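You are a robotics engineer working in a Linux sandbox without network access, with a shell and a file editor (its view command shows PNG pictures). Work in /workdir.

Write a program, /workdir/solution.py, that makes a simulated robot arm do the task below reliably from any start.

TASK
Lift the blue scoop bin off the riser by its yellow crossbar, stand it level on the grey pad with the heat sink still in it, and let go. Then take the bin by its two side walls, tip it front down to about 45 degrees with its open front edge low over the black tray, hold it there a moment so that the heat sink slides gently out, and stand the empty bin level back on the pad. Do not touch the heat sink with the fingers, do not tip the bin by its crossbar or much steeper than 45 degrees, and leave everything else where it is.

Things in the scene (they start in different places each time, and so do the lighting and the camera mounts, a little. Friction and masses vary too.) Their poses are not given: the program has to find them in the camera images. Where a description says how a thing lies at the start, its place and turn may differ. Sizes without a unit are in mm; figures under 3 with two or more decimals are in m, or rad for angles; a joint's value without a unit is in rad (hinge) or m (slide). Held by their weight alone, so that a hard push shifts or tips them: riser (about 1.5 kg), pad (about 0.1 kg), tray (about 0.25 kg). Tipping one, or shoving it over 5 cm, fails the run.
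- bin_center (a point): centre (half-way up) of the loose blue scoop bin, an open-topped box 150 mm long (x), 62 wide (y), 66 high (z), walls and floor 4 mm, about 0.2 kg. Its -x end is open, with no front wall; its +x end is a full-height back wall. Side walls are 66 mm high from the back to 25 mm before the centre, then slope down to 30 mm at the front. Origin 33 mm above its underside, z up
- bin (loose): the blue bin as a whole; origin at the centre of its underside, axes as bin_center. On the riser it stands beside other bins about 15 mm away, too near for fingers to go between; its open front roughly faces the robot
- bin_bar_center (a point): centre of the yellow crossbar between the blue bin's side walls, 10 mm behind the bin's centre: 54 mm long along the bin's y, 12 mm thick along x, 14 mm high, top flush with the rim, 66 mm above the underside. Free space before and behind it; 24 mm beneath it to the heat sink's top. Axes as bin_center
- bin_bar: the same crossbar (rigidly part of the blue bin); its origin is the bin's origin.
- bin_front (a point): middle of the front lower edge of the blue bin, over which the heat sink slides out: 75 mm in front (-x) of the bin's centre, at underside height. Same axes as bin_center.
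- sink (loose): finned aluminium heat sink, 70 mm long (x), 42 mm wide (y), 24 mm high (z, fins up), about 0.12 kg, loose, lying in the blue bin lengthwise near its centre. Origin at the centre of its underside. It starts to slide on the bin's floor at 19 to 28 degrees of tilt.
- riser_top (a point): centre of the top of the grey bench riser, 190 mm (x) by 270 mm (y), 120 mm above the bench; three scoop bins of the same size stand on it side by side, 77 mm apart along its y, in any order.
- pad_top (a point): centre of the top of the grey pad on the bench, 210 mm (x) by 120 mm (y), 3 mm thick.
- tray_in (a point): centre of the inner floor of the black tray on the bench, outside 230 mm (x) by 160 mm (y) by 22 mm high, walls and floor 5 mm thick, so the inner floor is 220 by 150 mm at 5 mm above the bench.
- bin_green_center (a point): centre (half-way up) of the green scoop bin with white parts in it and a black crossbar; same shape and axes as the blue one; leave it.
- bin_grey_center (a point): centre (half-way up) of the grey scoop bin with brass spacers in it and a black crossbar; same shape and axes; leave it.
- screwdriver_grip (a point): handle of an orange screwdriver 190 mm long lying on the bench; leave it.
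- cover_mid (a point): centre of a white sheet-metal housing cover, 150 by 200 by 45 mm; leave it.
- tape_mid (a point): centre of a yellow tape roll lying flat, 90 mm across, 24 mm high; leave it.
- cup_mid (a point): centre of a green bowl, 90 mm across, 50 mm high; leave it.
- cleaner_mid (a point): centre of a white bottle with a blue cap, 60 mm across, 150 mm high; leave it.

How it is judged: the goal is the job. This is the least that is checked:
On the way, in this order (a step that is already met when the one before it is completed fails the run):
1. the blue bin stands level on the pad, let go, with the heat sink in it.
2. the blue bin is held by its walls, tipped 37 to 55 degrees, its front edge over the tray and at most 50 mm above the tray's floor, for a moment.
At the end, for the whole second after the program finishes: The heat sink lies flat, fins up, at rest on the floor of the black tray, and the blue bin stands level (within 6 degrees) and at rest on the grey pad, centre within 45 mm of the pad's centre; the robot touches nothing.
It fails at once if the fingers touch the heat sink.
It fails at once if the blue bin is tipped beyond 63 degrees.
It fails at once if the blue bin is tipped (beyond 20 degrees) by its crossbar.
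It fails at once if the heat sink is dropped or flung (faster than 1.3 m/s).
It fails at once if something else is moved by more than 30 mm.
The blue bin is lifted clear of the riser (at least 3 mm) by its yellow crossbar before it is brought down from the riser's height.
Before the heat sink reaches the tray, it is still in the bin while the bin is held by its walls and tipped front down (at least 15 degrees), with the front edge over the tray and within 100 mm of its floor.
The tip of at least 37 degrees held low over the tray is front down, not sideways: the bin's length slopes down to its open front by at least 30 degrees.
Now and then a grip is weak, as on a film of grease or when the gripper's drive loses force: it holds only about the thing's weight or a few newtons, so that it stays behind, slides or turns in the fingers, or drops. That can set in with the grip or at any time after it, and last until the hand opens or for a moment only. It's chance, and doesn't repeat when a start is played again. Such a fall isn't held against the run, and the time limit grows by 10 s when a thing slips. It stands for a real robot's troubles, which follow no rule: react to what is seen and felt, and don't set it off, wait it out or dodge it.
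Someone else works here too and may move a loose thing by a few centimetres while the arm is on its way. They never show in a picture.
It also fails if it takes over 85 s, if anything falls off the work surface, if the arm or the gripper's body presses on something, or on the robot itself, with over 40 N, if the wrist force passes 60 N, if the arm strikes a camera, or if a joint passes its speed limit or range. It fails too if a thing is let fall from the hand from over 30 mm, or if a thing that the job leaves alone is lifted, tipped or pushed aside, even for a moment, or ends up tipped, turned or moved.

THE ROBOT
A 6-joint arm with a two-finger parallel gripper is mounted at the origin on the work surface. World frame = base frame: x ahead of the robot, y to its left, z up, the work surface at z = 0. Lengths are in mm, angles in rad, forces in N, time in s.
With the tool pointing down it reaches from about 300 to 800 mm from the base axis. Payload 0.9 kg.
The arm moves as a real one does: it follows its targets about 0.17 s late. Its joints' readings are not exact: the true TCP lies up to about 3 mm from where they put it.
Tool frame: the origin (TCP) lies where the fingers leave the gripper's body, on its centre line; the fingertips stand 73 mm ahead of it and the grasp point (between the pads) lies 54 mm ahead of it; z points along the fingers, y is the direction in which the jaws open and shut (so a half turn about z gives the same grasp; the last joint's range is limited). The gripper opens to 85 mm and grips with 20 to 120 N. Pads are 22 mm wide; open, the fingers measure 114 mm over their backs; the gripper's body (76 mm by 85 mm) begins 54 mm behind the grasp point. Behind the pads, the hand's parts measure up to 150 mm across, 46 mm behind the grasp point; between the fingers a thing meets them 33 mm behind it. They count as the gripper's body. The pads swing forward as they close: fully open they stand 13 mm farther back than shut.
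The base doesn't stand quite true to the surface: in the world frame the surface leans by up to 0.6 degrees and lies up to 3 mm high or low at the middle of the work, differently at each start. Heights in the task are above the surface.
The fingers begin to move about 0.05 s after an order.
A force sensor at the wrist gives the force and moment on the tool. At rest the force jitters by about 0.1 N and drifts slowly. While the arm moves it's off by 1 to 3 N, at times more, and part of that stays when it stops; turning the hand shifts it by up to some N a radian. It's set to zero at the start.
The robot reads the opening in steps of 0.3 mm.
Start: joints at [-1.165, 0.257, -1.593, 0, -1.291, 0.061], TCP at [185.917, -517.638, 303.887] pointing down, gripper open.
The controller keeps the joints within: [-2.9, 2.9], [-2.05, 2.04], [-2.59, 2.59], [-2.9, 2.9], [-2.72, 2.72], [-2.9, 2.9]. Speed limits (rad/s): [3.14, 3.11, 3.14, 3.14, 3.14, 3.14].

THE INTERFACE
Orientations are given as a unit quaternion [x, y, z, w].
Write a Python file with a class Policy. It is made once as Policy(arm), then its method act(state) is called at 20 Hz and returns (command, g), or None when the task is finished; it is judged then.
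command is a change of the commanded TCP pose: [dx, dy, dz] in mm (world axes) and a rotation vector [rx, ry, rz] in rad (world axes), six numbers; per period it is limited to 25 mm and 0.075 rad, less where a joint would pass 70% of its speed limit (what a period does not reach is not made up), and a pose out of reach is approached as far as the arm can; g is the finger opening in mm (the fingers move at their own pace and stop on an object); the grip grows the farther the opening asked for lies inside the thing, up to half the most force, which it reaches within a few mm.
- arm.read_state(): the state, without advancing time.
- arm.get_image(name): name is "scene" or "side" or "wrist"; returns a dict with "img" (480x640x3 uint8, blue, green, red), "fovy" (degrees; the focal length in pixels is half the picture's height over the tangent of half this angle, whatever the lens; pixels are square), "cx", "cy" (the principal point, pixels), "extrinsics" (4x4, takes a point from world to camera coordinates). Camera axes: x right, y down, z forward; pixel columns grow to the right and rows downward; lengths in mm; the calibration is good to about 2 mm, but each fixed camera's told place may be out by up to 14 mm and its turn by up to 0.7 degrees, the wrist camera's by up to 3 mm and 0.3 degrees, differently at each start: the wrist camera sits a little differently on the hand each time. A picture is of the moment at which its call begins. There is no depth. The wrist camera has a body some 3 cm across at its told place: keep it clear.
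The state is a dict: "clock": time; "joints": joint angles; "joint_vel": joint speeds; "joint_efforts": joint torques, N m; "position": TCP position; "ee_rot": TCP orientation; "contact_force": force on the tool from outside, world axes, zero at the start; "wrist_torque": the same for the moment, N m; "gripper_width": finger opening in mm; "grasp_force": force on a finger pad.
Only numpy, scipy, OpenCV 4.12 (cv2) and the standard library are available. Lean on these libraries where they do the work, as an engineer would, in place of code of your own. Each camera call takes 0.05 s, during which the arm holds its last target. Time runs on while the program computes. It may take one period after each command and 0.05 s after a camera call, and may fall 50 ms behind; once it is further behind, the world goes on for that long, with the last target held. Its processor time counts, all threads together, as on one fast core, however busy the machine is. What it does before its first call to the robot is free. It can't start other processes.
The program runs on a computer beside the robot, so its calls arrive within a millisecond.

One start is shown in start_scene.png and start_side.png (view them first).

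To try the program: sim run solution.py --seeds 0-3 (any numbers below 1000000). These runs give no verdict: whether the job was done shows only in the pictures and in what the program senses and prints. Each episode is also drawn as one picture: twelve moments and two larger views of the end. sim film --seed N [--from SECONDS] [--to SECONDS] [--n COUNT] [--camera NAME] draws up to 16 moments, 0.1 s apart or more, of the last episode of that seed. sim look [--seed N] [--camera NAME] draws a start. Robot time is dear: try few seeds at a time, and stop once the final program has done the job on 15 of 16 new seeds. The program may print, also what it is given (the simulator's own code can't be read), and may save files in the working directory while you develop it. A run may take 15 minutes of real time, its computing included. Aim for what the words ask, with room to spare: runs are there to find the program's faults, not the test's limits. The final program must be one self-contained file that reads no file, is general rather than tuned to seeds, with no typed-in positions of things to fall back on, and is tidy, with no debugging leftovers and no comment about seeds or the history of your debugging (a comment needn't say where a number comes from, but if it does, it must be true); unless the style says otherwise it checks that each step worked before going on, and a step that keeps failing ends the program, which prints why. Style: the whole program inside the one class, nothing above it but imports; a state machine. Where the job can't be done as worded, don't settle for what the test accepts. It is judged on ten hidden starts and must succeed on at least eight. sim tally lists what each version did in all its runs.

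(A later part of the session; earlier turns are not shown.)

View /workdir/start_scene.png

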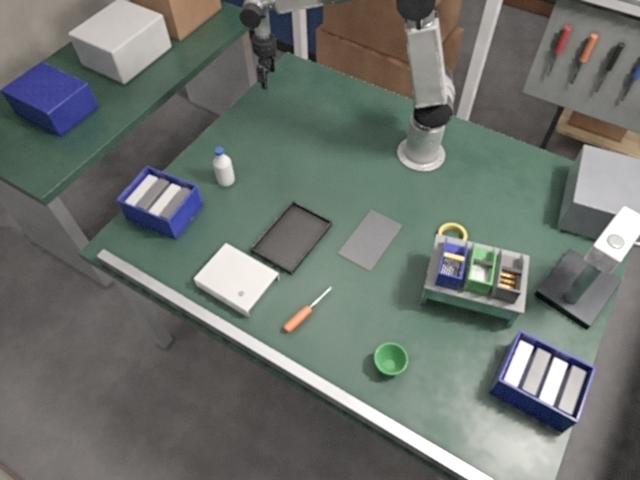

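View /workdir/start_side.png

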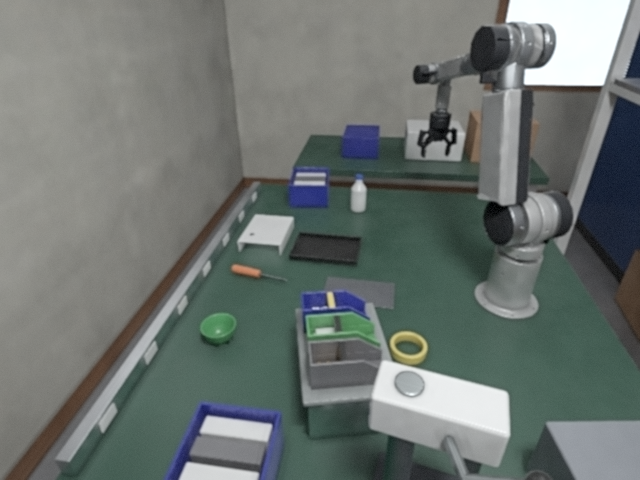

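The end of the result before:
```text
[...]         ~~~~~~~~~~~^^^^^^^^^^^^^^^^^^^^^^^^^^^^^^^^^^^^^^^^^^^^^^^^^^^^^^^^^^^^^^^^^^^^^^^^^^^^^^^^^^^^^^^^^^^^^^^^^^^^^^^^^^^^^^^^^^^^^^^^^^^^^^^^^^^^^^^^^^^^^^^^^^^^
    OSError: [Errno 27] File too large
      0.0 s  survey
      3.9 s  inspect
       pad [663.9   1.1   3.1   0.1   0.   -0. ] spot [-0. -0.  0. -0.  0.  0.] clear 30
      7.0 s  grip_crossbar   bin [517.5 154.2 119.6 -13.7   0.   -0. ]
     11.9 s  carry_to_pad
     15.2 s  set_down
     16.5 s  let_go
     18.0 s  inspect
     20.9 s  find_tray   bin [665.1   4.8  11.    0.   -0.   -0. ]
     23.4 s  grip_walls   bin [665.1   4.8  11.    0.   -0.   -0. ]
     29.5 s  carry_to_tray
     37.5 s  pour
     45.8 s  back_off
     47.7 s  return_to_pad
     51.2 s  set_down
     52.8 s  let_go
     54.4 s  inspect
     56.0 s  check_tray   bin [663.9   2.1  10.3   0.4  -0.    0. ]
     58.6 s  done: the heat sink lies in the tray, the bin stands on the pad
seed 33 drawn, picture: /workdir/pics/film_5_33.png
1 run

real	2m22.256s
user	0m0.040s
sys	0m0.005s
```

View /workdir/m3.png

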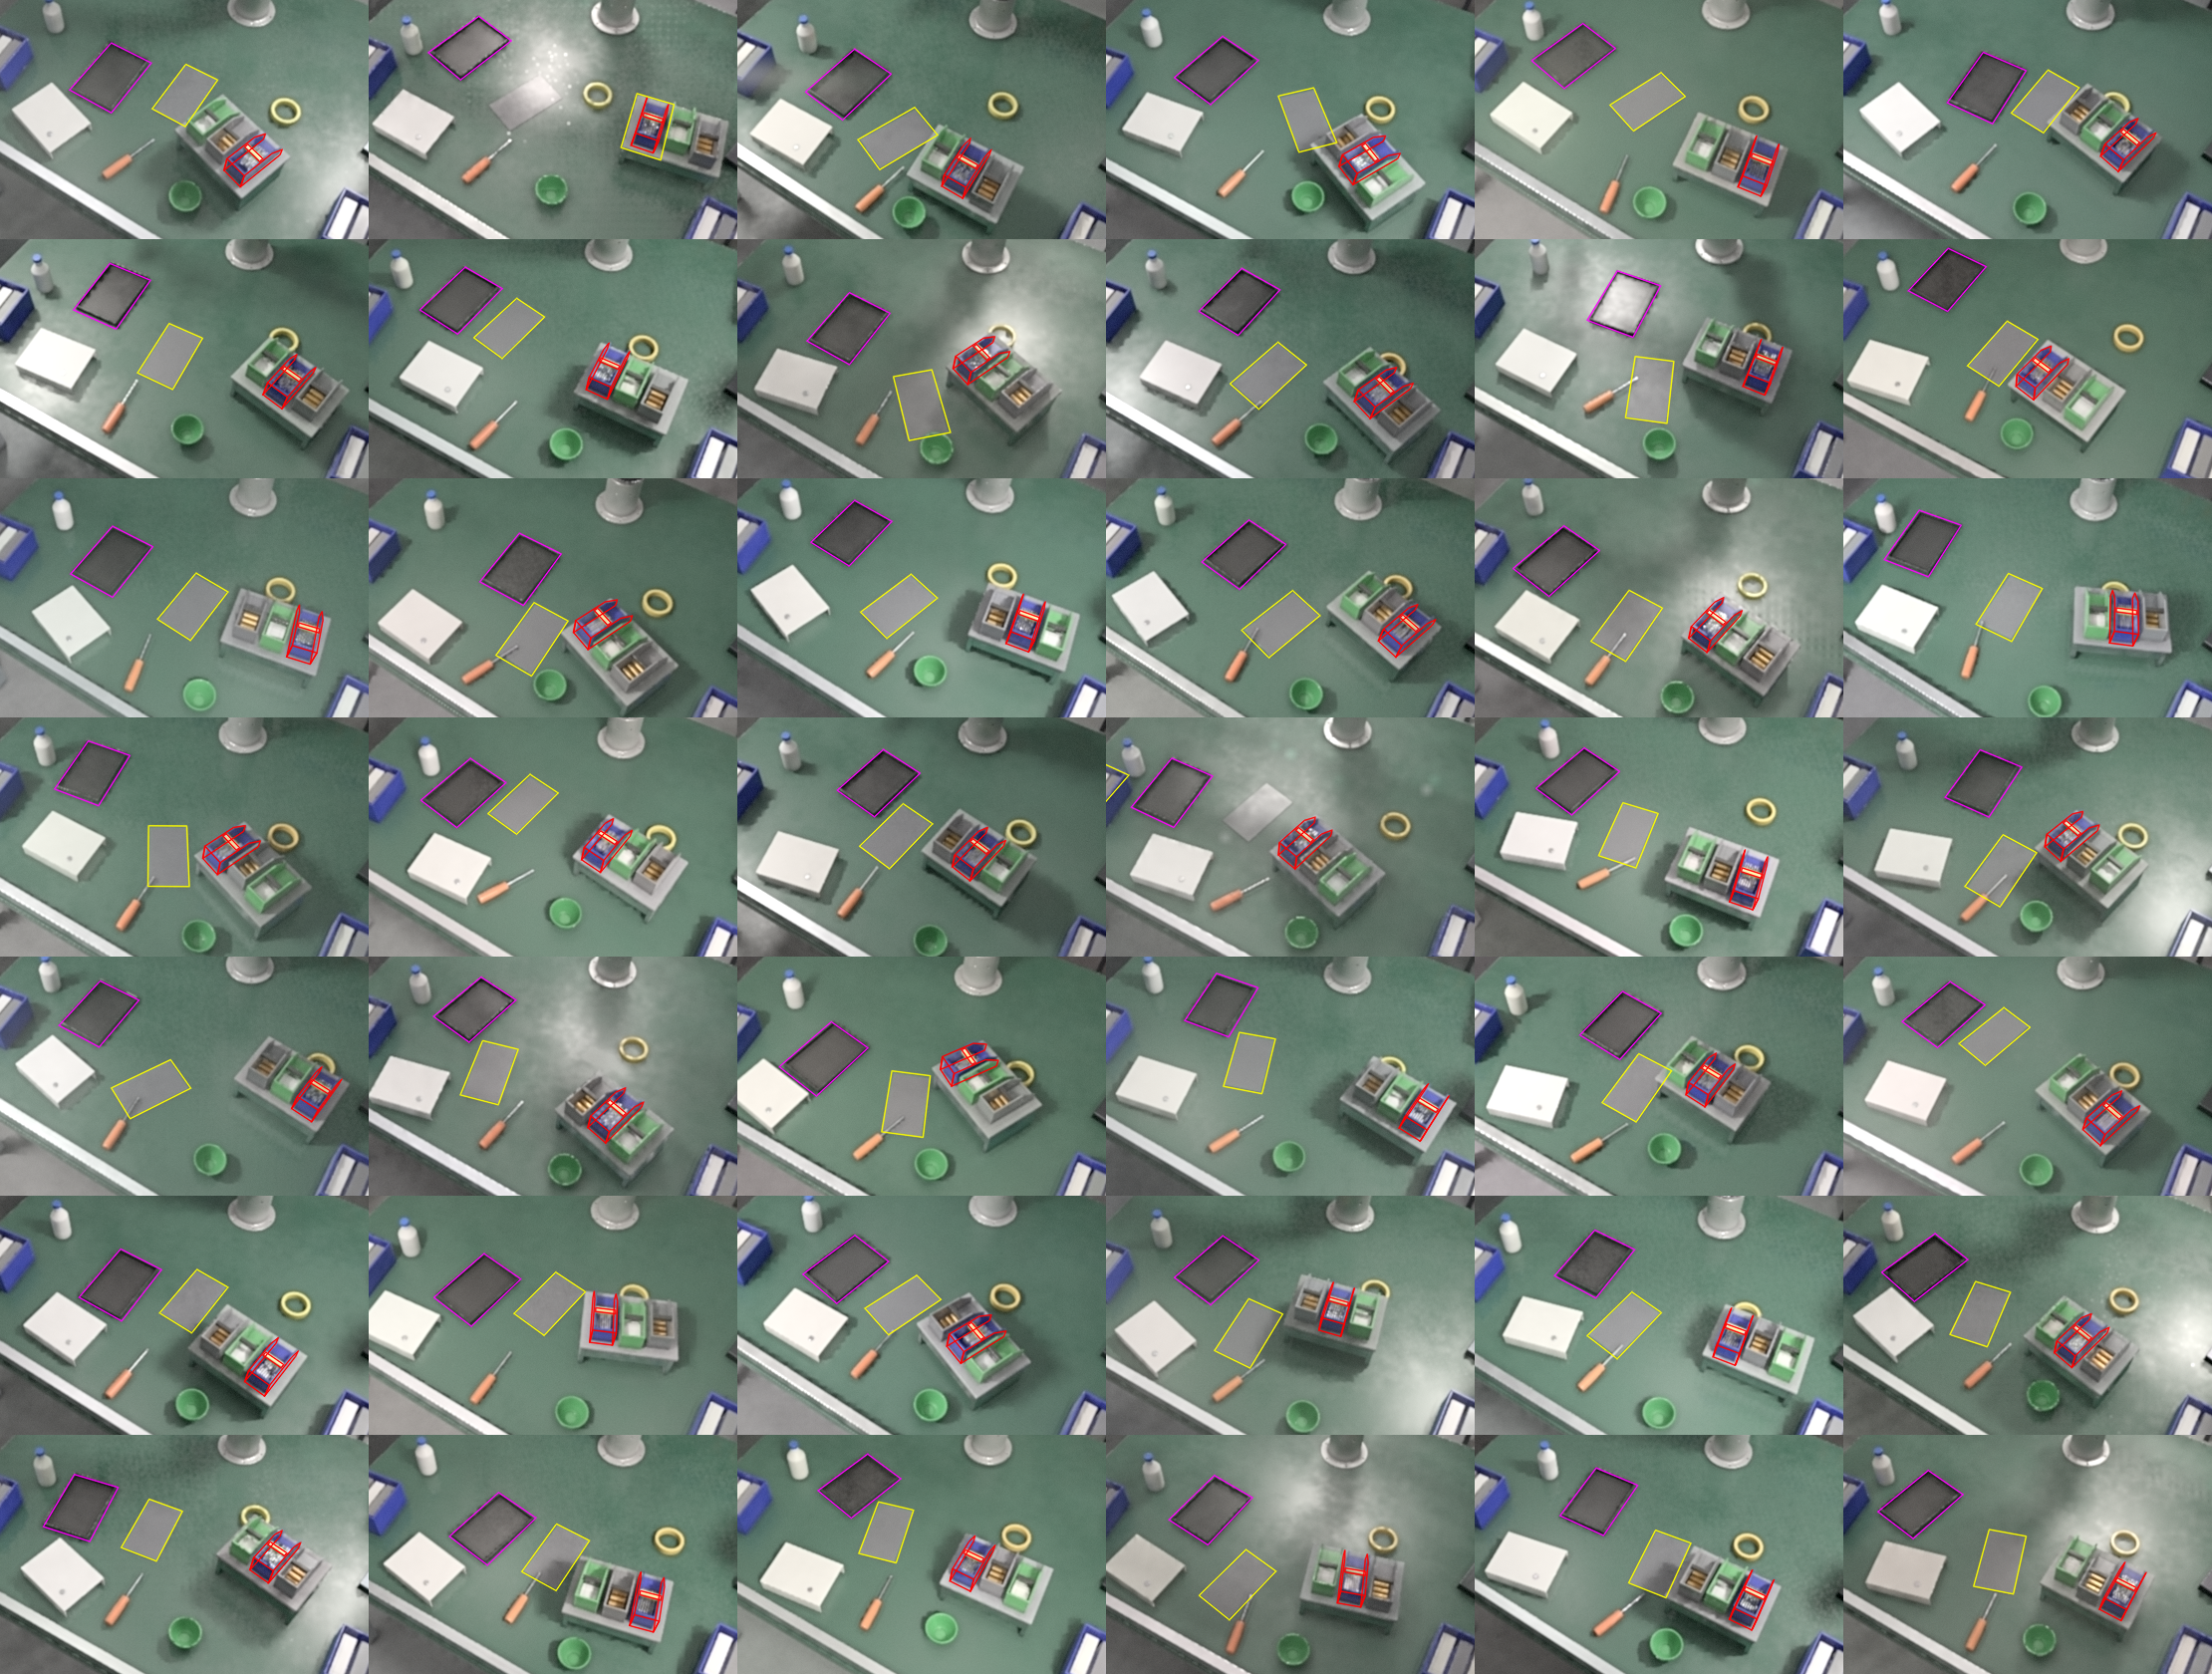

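View /workdir/pics/film_5_33.png

```bash
cd /workdir; ls -la d; sim film --seed 33 --camera wrist --from 3.5 --to 33.5 --n 16
```

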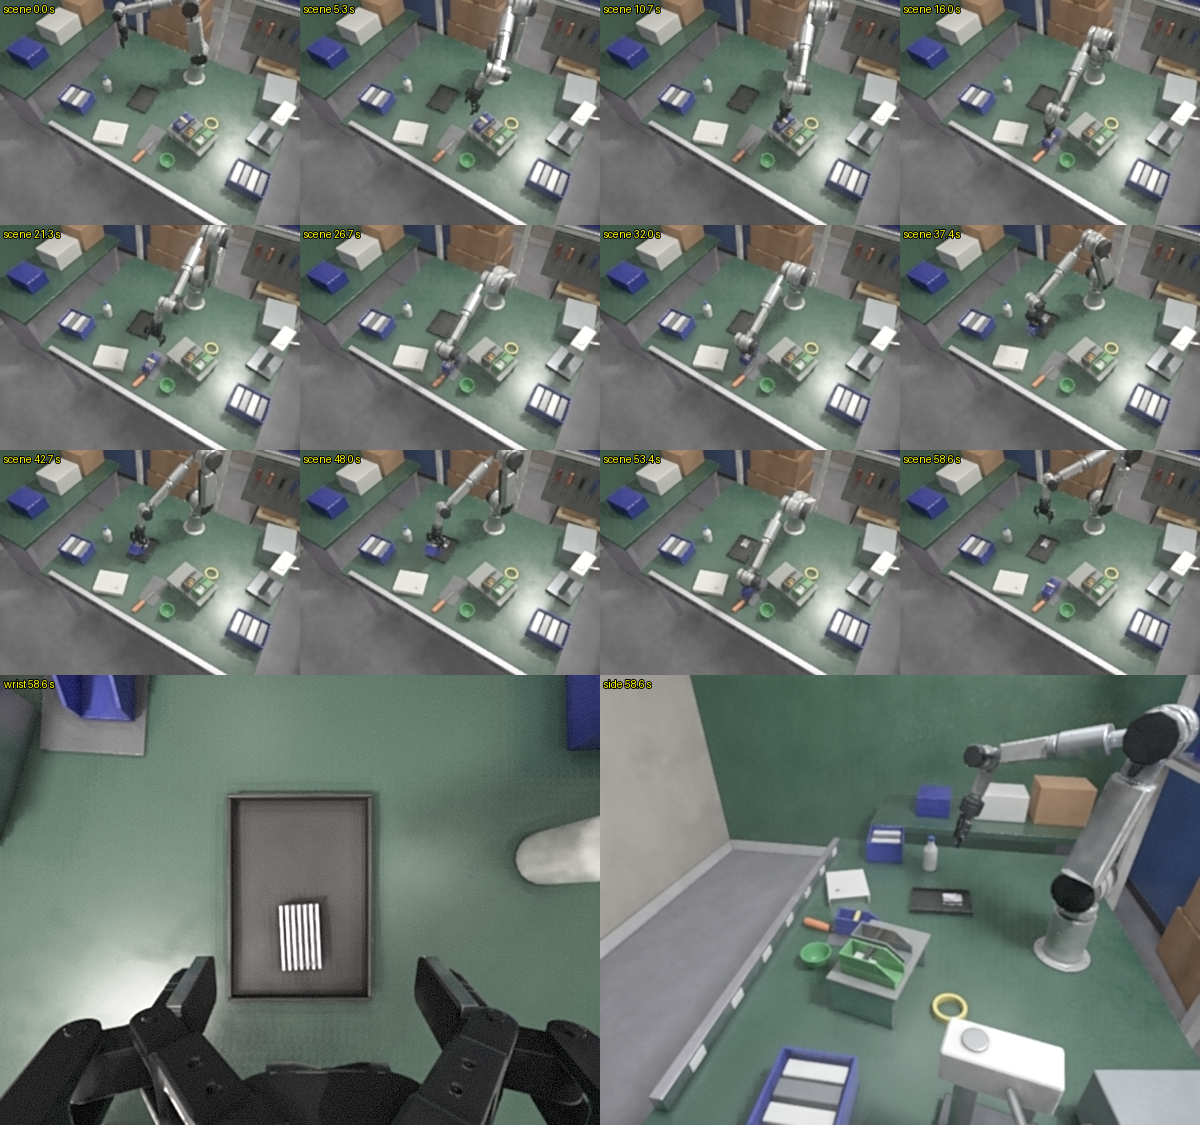

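```text
total 95656
drwxr-xr-x 2 agent agent     4096 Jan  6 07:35 .
drwxr-xr-x 5 agent agent     4096 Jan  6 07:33 ..
-rw-r--r-- 1 agent agent  9354587 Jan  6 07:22 p1_1799220153152121711.pk
-rw-r--r-- 1 agent agent  9354587 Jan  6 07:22 p1_1799220153231183270.pk
-rw-r--r-- 1 agent agent  9354587 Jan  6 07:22 p1_1799220153332415154.pk
-rw-r--r-- 1 agent agent 67108864 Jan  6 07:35 r_325751_1.pk
-rw-r--r-- 1 agent agent  2765754 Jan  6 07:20 start_1799220052903825071.pk
picture: /workdir/pics/part_0_33.png
```

View /workdir/pics/part_0_33.png

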